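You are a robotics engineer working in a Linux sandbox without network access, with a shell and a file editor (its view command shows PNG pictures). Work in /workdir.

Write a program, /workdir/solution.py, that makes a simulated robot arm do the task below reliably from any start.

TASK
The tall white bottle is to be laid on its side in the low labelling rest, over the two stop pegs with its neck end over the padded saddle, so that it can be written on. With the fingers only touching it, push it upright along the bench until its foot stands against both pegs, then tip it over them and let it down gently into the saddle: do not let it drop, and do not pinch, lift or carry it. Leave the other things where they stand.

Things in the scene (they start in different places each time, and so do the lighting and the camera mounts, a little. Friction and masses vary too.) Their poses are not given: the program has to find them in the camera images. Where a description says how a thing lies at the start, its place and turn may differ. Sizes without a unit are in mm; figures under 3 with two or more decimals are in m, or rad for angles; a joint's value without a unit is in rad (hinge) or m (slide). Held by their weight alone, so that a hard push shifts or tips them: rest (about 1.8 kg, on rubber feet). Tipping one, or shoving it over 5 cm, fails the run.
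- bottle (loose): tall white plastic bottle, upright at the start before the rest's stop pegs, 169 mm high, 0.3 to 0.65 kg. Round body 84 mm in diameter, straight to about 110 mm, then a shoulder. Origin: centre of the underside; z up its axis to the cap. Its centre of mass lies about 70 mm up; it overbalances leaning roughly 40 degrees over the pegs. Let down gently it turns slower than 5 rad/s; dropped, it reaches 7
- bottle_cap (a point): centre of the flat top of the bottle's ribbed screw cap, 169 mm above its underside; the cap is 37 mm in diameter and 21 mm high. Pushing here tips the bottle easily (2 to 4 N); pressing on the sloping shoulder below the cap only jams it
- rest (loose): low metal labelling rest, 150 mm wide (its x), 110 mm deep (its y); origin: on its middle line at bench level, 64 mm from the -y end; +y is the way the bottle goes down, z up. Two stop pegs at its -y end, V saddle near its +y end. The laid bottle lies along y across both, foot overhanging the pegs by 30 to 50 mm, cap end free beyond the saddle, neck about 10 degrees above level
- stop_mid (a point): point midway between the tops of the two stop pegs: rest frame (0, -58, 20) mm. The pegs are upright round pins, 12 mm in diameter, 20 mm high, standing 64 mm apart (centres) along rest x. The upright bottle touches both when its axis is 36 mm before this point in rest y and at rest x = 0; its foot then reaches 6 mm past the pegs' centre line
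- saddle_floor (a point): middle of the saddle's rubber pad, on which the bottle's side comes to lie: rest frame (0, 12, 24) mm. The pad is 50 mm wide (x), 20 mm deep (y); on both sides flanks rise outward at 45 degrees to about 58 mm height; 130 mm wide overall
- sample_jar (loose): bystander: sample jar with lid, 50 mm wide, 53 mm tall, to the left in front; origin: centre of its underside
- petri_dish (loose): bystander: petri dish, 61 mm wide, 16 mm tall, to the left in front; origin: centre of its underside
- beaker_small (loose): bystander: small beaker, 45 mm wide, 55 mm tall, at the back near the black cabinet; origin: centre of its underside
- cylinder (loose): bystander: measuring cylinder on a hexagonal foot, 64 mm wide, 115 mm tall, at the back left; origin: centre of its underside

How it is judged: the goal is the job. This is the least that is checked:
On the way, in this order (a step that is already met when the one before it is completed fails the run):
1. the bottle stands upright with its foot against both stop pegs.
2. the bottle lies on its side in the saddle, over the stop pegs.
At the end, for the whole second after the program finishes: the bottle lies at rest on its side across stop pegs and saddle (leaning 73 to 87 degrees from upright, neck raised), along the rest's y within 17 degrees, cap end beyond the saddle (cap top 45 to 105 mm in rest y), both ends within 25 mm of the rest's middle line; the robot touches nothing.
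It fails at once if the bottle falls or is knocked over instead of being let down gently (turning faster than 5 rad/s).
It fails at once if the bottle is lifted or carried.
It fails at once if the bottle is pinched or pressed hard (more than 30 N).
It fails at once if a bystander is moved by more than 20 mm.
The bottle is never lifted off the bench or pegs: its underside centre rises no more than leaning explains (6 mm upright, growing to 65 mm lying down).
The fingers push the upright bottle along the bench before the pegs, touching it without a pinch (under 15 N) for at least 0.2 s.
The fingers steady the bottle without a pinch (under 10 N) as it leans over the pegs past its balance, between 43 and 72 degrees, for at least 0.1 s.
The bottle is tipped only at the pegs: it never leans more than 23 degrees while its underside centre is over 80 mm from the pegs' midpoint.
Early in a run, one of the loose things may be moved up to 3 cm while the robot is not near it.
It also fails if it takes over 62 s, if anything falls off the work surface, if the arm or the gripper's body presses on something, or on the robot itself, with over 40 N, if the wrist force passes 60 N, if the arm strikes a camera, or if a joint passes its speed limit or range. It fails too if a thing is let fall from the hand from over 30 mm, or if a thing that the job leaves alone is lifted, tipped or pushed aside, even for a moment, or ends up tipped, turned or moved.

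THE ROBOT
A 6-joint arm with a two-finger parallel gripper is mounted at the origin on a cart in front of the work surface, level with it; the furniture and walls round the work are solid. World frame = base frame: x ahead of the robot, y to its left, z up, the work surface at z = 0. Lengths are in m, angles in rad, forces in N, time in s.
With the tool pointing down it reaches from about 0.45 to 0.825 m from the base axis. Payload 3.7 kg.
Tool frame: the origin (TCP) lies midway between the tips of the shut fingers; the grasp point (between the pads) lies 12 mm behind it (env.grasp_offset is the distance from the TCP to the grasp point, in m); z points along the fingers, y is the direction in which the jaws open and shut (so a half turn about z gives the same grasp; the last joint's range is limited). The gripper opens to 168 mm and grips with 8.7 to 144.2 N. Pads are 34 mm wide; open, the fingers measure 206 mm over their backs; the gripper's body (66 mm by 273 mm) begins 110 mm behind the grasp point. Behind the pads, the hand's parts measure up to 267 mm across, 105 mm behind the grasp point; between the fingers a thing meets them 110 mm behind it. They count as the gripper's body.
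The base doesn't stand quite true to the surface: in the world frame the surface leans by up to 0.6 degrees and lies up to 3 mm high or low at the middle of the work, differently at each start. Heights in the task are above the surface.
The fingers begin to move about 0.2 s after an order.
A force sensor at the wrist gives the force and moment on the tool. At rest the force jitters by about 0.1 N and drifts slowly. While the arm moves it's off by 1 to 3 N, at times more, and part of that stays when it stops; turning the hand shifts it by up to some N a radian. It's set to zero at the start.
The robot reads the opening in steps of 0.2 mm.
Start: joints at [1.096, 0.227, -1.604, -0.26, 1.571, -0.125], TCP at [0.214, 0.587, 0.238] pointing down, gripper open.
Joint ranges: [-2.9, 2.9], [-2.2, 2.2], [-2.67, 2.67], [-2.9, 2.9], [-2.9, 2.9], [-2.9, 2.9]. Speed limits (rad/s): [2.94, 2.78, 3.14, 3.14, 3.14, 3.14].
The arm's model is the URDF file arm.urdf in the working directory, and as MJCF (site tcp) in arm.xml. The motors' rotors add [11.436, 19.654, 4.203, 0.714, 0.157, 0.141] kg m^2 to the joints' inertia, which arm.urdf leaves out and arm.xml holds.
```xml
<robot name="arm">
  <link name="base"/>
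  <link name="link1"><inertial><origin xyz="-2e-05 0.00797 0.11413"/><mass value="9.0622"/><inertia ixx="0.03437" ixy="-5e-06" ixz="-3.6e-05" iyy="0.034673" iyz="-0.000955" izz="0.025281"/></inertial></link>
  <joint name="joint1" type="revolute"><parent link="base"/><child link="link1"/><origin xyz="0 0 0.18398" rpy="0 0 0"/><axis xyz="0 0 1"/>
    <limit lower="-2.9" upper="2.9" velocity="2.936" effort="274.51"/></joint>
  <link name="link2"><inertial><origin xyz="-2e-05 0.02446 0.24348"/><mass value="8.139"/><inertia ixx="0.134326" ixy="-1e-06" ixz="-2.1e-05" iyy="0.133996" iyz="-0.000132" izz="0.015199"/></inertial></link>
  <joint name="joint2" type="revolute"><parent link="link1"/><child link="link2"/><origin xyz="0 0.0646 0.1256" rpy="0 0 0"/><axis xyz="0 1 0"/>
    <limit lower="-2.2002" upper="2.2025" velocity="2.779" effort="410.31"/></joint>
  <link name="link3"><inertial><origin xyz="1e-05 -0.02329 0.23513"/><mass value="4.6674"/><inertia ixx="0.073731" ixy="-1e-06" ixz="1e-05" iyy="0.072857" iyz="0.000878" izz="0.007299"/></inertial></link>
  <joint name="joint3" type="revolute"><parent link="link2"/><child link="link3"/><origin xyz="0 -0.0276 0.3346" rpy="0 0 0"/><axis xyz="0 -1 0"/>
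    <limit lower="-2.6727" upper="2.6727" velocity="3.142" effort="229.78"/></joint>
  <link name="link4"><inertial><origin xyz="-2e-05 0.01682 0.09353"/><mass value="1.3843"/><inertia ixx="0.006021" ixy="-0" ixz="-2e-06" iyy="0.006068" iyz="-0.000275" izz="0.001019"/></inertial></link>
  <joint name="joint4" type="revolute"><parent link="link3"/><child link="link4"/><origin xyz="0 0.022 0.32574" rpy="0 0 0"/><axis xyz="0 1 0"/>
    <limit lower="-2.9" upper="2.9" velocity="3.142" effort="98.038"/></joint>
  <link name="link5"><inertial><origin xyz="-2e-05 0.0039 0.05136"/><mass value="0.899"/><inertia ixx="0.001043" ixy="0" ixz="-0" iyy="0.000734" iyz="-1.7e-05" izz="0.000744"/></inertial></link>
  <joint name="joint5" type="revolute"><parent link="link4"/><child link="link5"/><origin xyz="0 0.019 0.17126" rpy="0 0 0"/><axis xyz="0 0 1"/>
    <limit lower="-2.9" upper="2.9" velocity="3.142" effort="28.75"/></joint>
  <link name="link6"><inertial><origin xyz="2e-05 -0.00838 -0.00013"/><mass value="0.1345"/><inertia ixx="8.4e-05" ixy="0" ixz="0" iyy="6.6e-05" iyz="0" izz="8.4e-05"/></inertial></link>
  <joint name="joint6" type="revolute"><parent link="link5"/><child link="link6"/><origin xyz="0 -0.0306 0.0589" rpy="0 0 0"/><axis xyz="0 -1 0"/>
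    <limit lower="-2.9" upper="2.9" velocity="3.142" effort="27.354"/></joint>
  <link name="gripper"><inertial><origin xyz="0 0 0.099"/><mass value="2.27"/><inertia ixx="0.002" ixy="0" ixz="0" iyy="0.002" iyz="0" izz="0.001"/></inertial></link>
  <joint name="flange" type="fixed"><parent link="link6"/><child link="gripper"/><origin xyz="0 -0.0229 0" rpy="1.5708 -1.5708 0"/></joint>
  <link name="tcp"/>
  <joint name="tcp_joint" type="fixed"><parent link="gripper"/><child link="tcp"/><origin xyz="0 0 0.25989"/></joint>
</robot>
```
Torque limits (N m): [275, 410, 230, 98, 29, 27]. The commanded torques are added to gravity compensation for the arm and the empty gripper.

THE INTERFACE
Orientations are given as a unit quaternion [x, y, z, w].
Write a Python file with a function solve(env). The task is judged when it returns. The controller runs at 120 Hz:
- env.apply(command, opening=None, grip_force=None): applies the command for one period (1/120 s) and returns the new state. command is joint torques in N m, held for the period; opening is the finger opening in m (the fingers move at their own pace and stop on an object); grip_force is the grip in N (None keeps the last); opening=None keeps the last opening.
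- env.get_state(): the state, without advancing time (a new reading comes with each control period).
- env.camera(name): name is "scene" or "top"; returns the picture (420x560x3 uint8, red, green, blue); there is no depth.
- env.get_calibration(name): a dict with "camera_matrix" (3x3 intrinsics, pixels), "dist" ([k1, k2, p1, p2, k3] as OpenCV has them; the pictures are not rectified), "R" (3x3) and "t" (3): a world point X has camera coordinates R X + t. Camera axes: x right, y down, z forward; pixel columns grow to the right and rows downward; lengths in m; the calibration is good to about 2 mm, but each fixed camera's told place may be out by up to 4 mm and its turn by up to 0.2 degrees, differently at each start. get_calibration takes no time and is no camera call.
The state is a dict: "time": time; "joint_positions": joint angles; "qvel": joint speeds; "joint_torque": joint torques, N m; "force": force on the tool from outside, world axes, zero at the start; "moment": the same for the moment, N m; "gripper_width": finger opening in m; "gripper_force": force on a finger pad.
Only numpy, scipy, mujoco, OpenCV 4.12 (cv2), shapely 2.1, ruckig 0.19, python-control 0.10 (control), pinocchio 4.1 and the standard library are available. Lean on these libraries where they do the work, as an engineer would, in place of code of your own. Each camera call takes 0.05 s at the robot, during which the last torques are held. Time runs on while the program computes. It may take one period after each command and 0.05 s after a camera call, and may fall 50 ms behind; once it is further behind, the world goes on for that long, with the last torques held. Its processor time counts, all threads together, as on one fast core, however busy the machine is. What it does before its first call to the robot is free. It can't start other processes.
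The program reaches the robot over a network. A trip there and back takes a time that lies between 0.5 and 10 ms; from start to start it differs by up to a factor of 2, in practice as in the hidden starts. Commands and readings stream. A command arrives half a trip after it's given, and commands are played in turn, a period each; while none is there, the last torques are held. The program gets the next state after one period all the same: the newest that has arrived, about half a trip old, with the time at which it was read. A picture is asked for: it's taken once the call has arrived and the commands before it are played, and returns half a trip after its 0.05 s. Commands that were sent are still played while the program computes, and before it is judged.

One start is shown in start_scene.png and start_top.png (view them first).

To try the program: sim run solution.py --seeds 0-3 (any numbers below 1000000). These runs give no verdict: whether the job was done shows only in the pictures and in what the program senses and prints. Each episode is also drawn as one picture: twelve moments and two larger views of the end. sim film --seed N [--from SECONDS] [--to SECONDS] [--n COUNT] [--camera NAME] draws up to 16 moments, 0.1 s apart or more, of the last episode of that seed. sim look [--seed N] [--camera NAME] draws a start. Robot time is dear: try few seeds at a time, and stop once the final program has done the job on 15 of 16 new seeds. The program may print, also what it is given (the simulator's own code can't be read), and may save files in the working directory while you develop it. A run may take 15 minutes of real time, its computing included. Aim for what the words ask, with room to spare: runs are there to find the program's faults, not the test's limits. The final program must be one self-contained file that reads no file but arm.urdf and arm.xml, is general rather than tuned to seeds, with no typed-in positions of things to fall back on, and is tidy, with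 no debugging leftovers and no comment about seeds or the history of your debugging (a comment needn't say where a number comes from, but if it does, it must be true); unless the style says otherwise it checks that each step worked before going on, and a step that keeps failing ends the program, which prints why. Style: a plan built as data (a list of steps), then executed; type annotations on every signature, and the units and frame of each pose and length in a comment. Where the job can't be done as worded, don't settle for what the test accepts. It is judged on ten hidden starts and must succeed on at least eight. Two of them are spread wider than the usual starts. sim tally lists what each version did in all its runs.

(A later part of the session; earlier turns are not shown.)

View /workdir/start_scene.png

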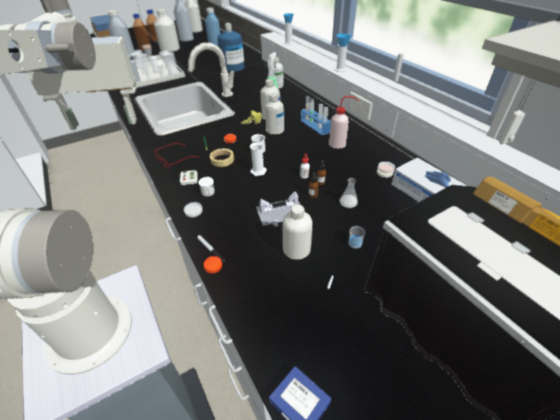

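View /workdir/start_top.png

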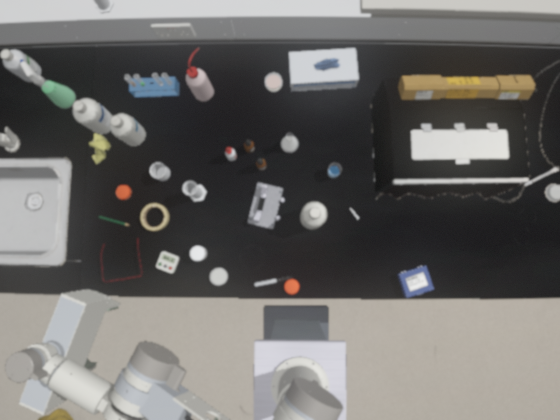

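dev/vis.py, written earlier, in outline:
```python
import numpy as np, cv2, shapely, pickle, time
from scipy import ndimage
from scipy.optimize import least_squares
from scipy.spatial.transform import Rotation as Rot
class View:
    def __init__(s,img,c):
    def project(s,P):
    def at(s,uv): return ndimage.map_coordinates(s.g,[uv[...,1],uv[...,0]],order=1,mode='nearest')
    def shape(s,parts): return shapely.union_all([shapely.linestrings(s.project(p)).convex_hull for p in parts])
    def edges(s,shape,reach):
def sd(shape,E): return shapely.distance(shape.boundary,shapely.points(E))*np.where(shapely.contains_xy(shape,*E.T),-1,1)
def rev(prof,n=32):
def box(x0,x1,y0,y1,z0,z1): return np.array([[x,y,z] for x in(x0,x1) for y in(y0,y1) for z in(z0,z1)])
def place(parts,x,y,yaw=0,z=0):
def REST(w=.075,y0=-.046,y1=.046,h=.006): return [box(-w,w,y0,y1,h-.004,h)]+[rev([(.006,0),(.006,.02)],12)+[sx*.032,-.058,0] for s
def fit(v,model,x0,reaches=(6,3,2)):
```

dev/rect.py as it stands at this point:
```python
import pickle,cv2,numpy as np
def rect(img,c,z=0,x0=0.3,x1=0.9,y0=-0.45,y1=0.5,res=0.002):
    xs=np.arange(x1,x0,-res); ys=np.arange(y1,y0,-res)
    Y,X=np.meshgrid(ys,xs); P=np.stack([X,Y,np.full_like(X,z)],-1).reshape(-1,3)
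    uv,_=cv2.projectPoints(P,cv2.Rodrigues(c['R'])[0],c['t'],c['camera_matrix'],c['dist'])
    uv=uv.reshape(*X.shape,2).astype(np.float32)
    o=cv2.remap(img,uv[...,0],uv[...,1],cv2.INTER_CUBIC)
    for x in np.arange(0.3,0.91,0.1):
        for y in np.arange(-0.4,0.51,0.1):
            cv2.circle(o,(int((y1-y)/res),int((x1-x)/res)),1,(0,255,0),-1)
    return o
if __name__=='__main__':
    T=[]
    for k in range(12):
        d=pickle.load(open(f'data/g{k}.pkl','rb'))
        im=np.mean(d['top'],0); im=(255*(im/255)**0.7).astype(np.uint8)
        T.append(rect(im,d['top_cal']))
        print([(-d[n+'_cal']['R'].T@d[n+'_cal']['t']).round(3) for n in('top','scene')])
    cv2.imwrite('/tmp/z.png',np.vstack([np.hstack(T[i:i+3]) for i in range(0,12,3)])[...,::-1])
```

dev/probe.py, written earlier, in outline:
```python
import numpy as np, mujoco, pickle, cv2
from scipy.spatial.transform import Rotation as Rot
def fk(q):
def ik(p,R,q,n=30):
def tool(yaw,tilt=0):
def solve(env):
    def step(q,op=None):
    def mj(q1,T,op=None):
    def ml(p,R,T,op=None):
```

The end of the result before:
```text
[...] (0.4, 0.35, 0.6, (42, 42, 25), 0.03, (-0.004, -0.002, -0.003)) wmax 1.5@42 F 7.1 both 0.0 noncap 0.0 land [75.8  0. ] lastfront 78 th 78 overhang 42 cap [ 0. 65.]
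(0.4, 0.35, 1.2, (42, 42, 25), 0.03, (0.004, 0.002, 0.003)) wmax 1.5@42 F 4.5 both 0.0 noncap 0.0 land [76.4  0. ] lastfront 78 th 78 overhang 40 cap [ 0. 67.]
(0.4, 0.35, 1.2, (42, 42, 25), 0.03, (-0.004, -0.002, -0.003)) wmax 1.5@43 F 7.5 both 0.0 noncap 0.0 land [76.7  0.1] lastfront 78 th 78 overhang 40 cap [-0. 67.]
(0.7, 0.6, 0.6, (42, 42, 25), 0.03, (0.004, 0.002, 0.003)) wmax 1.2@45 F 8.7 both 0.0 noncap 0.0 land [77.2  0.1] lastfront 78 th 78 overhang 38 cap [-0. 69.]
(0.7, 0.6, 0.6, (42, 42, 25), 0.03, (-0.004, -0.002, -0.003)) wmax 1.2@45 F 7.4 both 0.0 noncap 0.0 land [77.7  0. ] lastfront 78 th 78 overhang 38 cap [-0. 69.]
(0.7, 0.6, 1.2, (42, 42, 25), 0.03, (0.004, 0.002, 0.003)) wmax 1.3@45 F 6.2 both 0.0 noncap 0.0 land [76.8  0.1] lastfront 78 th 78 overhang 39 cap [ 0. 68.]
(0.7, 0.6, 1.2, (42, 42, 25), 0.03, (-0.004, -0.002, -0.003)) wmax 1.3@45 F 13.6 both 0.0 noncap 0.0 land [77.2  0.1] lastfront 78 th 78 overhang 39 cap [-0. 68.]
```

```bash
cd /workdir; time (for s in $(seq 100 147); do sim look --seed $s --camera top >/dev/null; done); python - <<'E'
import sys; sys.path.insert(0,'dev')
from vis import *
d=pickle.load(open('data/g3.pkl','rb'))
T=np.mean(d['top'],0); T=(255*(T/255)**.55).astype(np.uint8)
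cv2.imwrite('/tmp/z2.png',cv2.resize(T[60:260,340:560],None,fx=5,fy=5,interpolation=cv2.INTER_CUBIC)[...,::-1])
c=d['scene_cal']
def back(c,uv,z):
    r=c['R'].T@np.r_[cv2.undistortPoints(np.array([[uv]],float),c['camera_matrix'],c['dist']).ravel(),1]; o=-c['R'].T@c['t']; return o+r*(z-o[2])/r[2]
print('foot corner',back(c,(942/2.6,748/2.6),0),back(c,(975/2.6,770/2.6),0),back(c,(1030/2.6,830/2.6),0),back(c,(1180/2.6,1030/2.6),0))
for z in(.15,.18,.2,.22,.25): print(z,back(c,(1000/2.6,578/2.6),z),back(c,(1456/2.6,1010/2.6),z))
ims=[cv2.imread(f'pics/look_{s}.png')[130:310,170:450] for s in range(100,148)]
cv2.imwrite('/tmp/z.png',np.vstack([np.hstack(ims[i:i+6]) for i in range(0,48,6)]))
E
```

View /tmp/z.png

```text
foot corner [ 0.66077302 -0.25720245  0.        ] [ 6.74925013e-01 -2.93921701e-01 -1.11022302e-16] [ 0.68043145 -0.37113637  0.        ] [ 0.67074251 -0.56550892  0.        ]
0.15 [ 0.7543881  -0.18992716  0.15      ] [ 0.76418118 -0.65278573  0.15      ]
0.18 [ 0.72984584 -0.20978413  0.18      ] [ 0.73917717 -0.6508189   0.18      ]
0.2 [ 0.71348433 -0.2230221   0.2       ] [ 0.72250784 -0.64950767  0.2       ]
0.22 [ 0.69712282 -0.23626008  0.22      ] [ 0.7058385  -0.64819645  0.22      ]
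0.25 [ 0.67258056 -0.25611705  0.25      ] [ 0.68083449 -0.64622961  0.25      ]

real	1m22.852s
user	0m1.166s
sys	0m0.260s
[ WARN:0@0.303] global loadsave.cpp:275 findDecoder imread_('pics/look_100.png'): can't open/read file: check file path/integrity
Traceback (most recent call last):
  File "<stdin>", line 11, in <module>
TypeError: 'NoneType' object is not subscriptable
```

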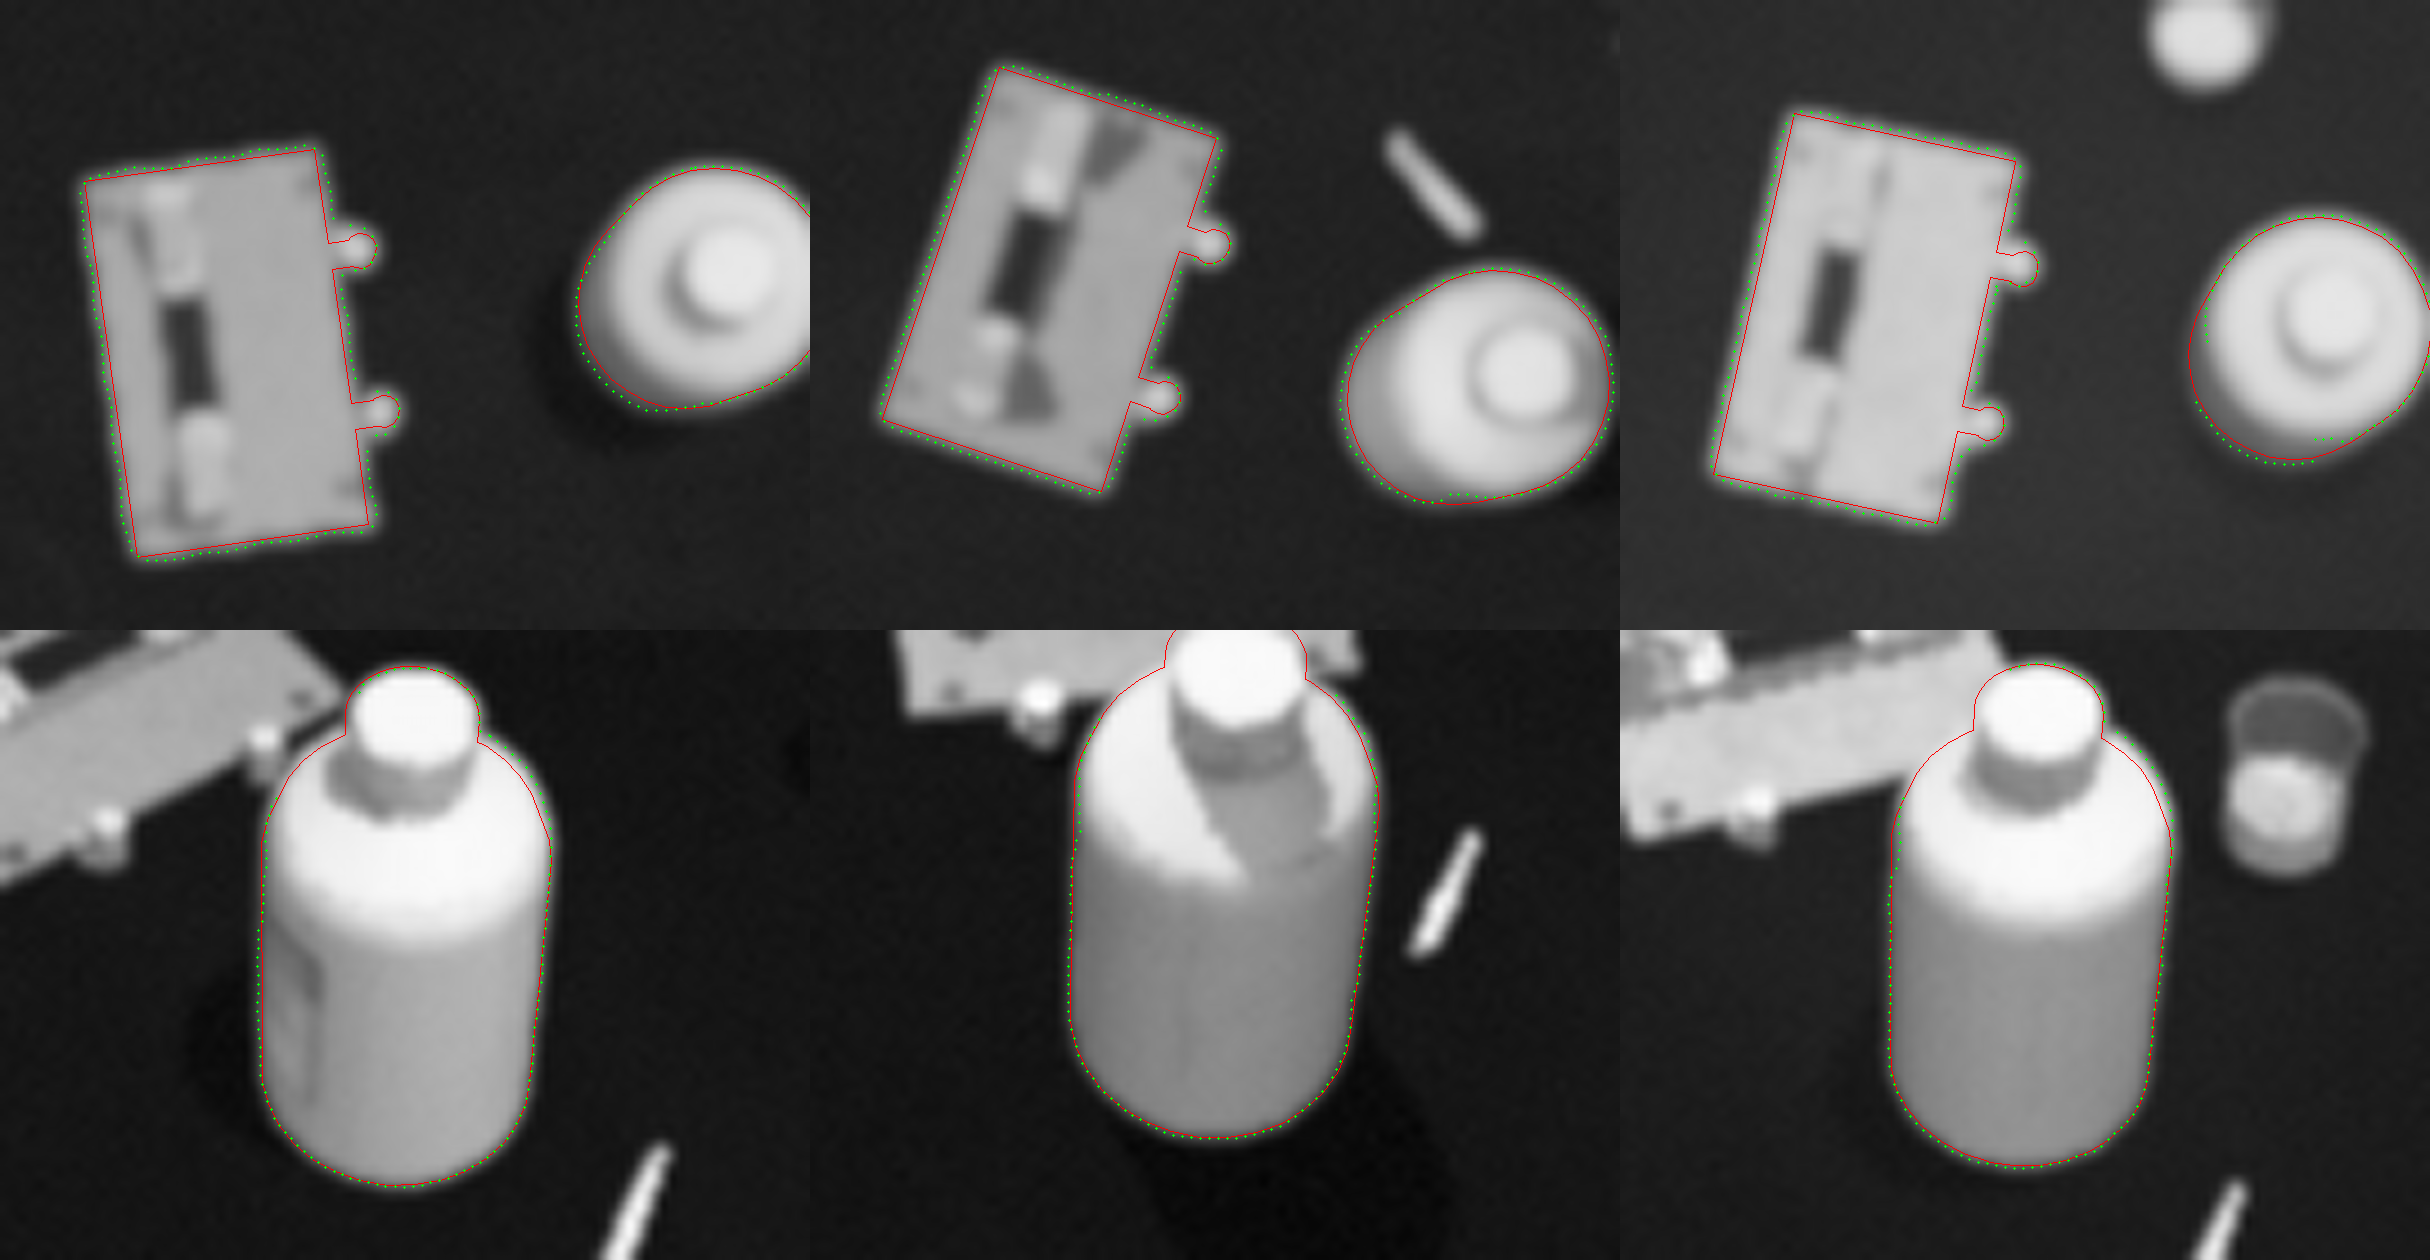

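```bash
cd /workdir; ls -tr pics | tr '\n' ' '; python - <<'E'
import sys,glob,os; sys.path.insert(0,'dev')
from vis import *
fs=sorted(glob.glob('pics/look_*.png'),key=os.path.getmtime)[2:]
d=pickle.load(open('data/g3.pkl','rb'))
from rect import rect
ref=d['top'][0]; sift=cv2.SIFT_create(); mask=np.zeros(ref.shape[:2],np.uint8); mask[40:300]=1; mask[160:250,200:380]=0
k0,d0=sift.detectAndCompute(ref,mask); ims=[]
for i,f in enumerate(fs):
    im=cv2.imread(f)[...,::-1].copy(); k,dd=sift.detectAndCompute(im,None)
    mm=[a for a,b in cv2.BFMatcher().knnMatch(d0,dd,2) if a.distance<.75*b.distance]
    A,_=cv2.estimateAffinePartial2D(np.float32([k[a.trainIdx].pt for a in mm]),np.float32([k0[a.queryIdx].pt for a in mm]),ransacReprojThreshold=2)
    w=cv2.warpAffine(im,A,(560,420)); o=rect((255*(w/255)**.7).astype(np.uint8),d['top_cal'],res=.003); cv2.putText(o,str(100+i),(5,15),0,.5,(255,255,0)); ims.append(o)
    cv2.imwrite(f'data/w{100+i}.png',w[...,::-1])
cv2.imwrite('/tmp/z.png',np.vstack([np.hstack(ims[i:i+6]) for i in range(0,48,6)])[...,::-1])
E
```

View /tmp/z.png

```text
look_1.png look_2.png film_13_0.png look_3.png look_4.png look_5.png look_6.png look_7.png look_8.png look_9.png look_10.png look_11.png look_12.png look_13.png look_14.png look_15.png look_16.png look_17.png look_18.png look_19.png look_20.png look_21.png look_22.png look_23.png look_24.png look_25.png look_26.png look_27.png look_28.png look_29.png look_30.png look_31.png look_32.png look_33.png look_34.png look_35.png look_36.png look_37.png look_38.png look_39.png look_40.png look_41.png look_42.png look_43.png look_44.png look_45.png look_46.png look_47.png look_48.png look_49.png look_50.png
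```

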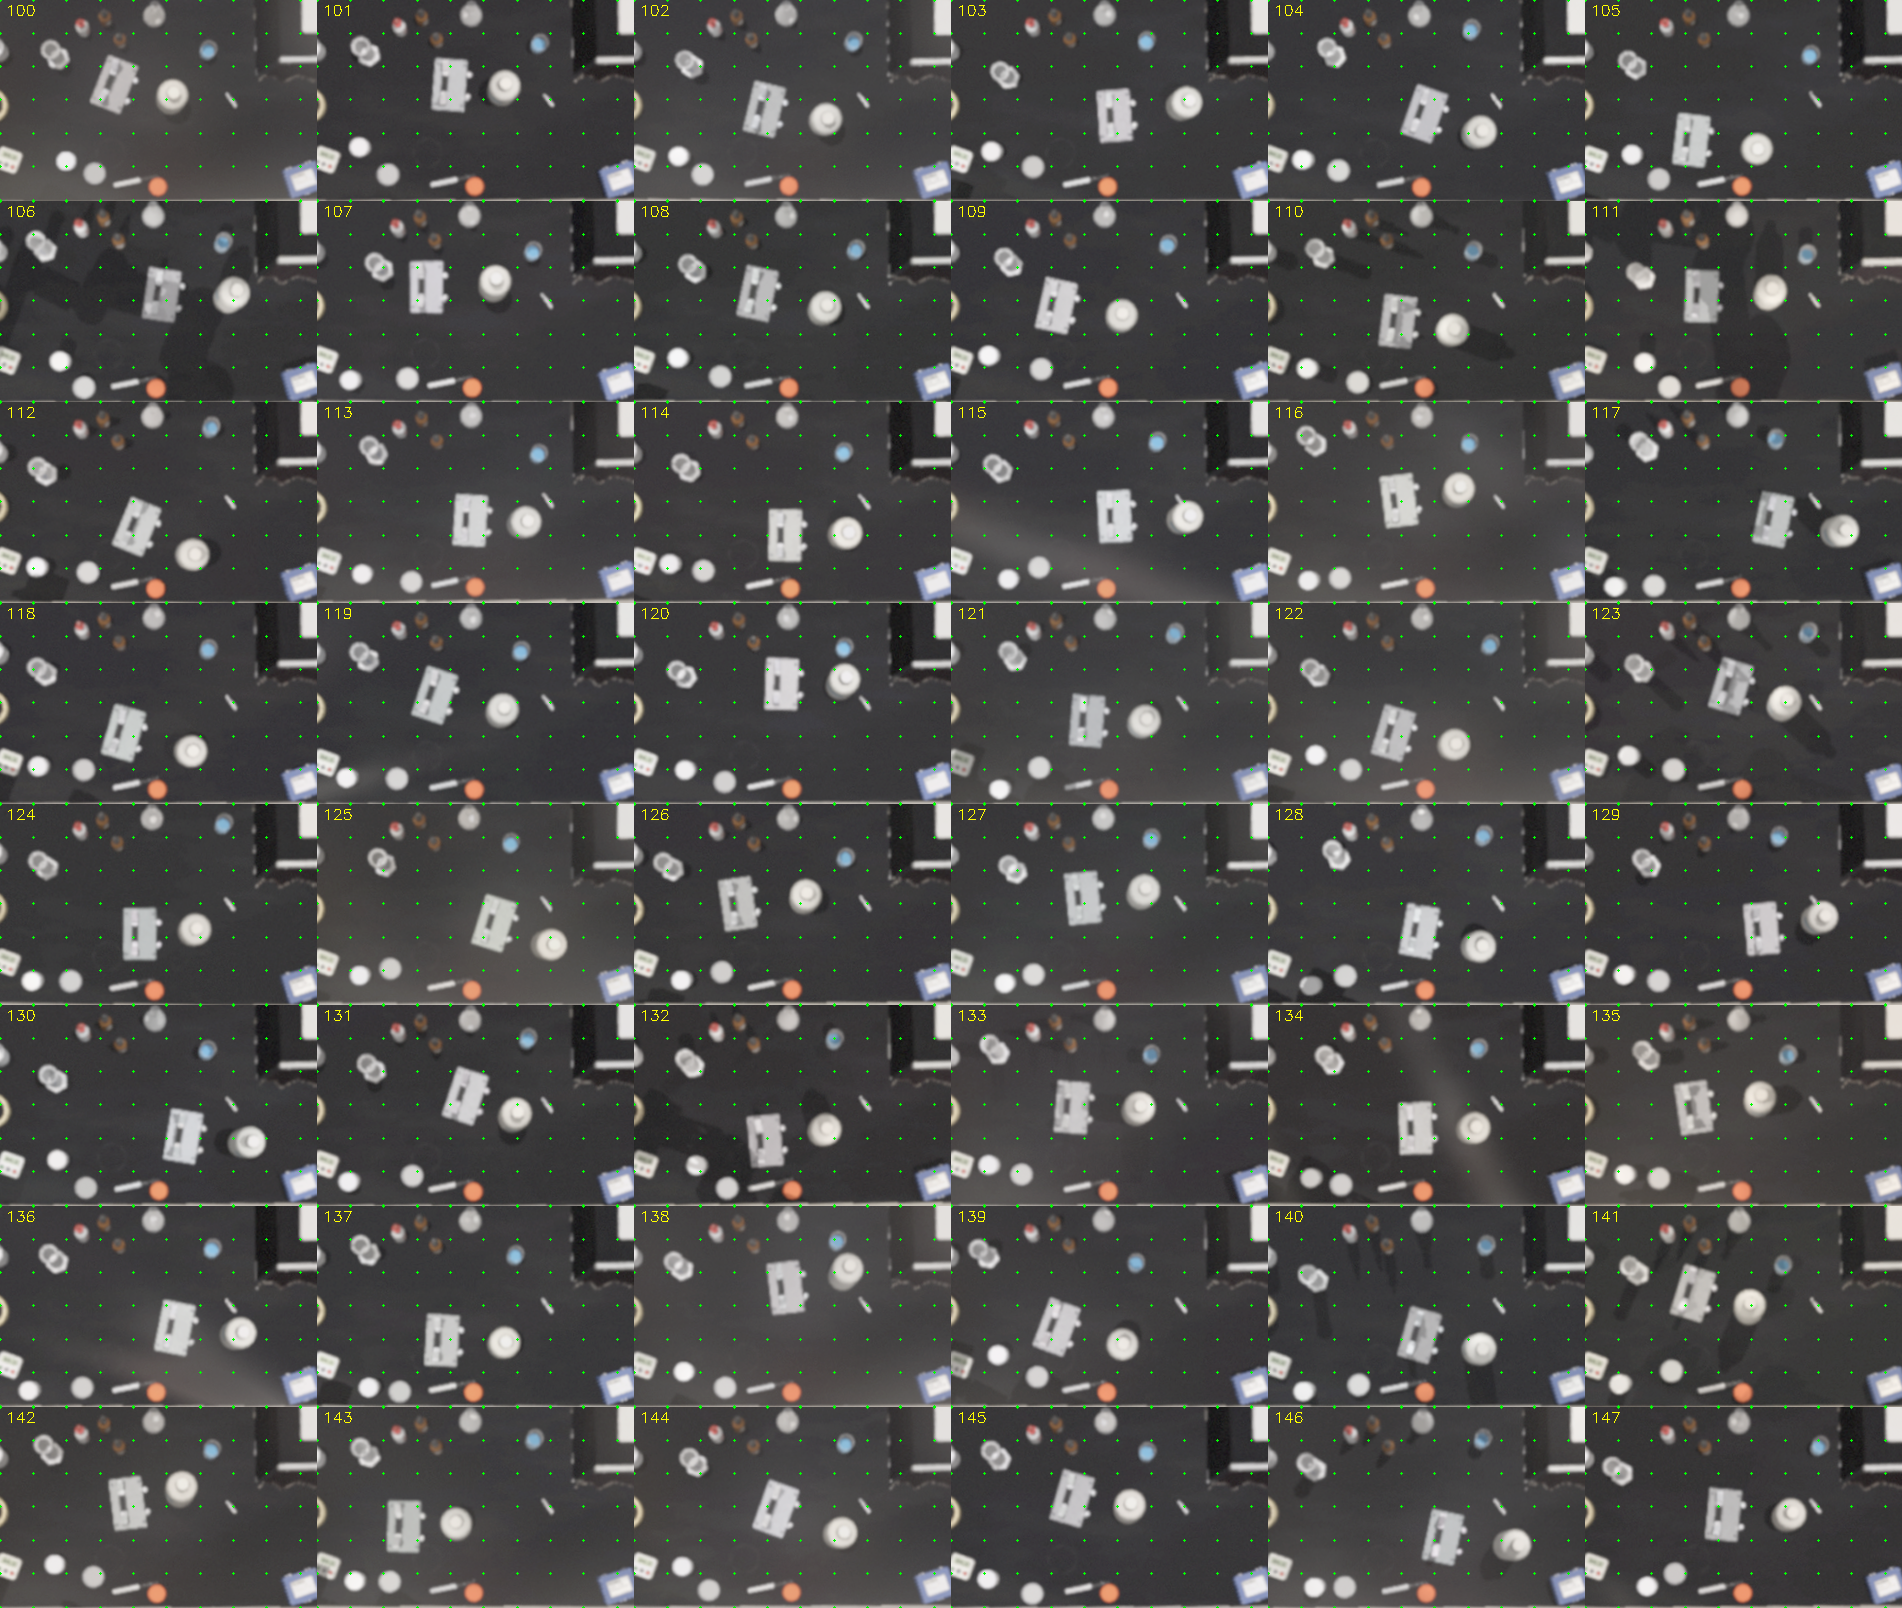

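```bash
cd /workdir; python - <<'E'
import sys; sys.path.insert(0,'dev')
from vis import *
from probe import m,d,mujoco
np.set_printoptions(precision=2,suppress=True,linewidth=150)
L,_,_=pickle.load(open('data/probe.pkl','rb'))
res=[]
for r in L:
    d.qpos[:]=r[19:25]; d.qvel[:]=r[7:13]; mujoco.mj_forward(m,d); t=np.zeros(6); mujoco.mj_mulM(m,d,t,r[13:19].copy()); res.append(r[31:37]-t-d.qfrc_bias)
res=np.array(res)
for j in range(6):
    v=L[:,25+j]; k=abs(v)>.02; print(j,np.linalg.lstsq(np.c_[np.sign(v[k]),v[k],np.ones(k.sum())],res[k,j],rcond=None)[0])
k=L[:,0]>10.5; print(np.c_[L[k,0],L[k,43]*1e3][::12].T)
def RS(h,y0=-.048,y1=.046):
    P=REST(y0=y0,y1=y1,h=h)
    for sx in(-1,1): P.append(np.array([[sx*x,y,z] for x,z in((.025,h),(.025,.024),(.059,.058),(.063,.055),(.065,h)) for y in(.002,.022)]))
    return P
for h in(.004,.006,.008):
  out=[];tiles=[]
  for k,g in enumerate(G):
    T,S=load(k)
    r=fit(T,lambda x:place(RS(h),*x),[g[0],g[1],np.radians(g[2])]); b=fit(T,lambda x:place(BOT,*x),g[3:]); s=fit(S,lambda x:place(BOT,*x),b[0][:2])
    x0=r[0][:3]+np.r_[(s[0]-b[0])[:2],0]; q=fit(S,lambda x:place(RS(h),*x),x0,(2,1.5))
    out.append(np.r_[(q[0][:3]-x0)*[1e3,1e3,57.3],q[0][3],q[2],np.median(abs(q[3]))])
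    v=S;c=q[1].mean(0).astype(int)-[32,25];F=8
    im=cv2.cvtColor(cv2.resize(v.g[c[1]:c[1]+50,c[0]:c[0]+64],None,fx=F,fy=F,interpolation=cv2.INTER_CUBIC).clip(0,255).astype(np.uint8),8)
    cv2.polylines(im,[((np.array(v.shape(place(RS(h),*q[0][:3])).exterior.coords)-c+.5)*F).astype(np.int32)],True,(0,0,255))
    for e in q[1]: cv2.circle(im,tuple(((e-c+.5)*F).astype(int)),1,(0,255,0),-1)
    tiles.append(im)
  out=np.array(out); print(h,out.mean(0),out.std(0))
  if h==.006: print(out); cv2.imwrite('/tmp/z.png',np.vstack([np.hstack(tiles[i:i+4]) for i in(0,4,8)]))
E
```

View /tmp/z.png

```text
0 [ 3.24  1.92 -0.15]
1 [ 5.34  2.93 -0.12]
2 [3.64 1.83 0.04]
3 [1.23 0.33 0.01]
4 [0.37 0.17 0.  ]
5 [ 0.29  0.13 -0.  ]
[[ 10.61  10.71  10.81  10.91  11.01  11.11  11.21  11.31  11.41  11.51  11.61  11.71  11.81  11.91  12.01  12.11  12.21  12.31]
 [168.08 168.08 168.08 158.34 143.44 127.97 112.5   96.84  81.17  65.7   60.74  60.17  59.97  59.97  59.97  59.97  59.97  59.97]]
0.004 [ 1.25  1.19 -0.11  0.04  0.79  0.2 ] [0.71 1.03 0.39 0.08 0.06 0.05]
0.006 [ 0.87  0.14 -0.05  0.04  0.79  0.12] [0.62 1.16 0.33 0.08 0.07 0.03]
[[ 0.41  2.22 -0.52  0.17  0.66  0.17]
 [ 1.67  0.58 -0.12 -0.03  0.87  0.14]
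 [ 0.03 -1.73  0.47 -0.01  0.75  0.11]
 [-0.09 -0.23  0.   -0.03  0.79  0.13]
 [ 0.78 -0.71  0.14  0.13  0.77  0.16]
 [ 1.59 -1.71  0.03  0.07  0.75  0.1 ]
 [ 1.67  0.75 -0.65  0.11  0.79  0.08]
 [ 0.41  1.43 -0.01  0.1   0.73  0.18]
 [ 1.63 -0.35  0.35 -0.06  0.91  0.09]
 [ 0.44  0.2  -0.48  0.11  0.86  0.1 ]
 [ 1.08  1.32  0.02 -0.04  0.85  0.08]
 [ 0.83 -0.13  0.19 -0.02  0.74  0.11]]
0.008 [ 0.44 -1.02 -0.03  0.05  0.78  0.14] [0.59 1.23 0.28 0.09 0.07 0.02]
```

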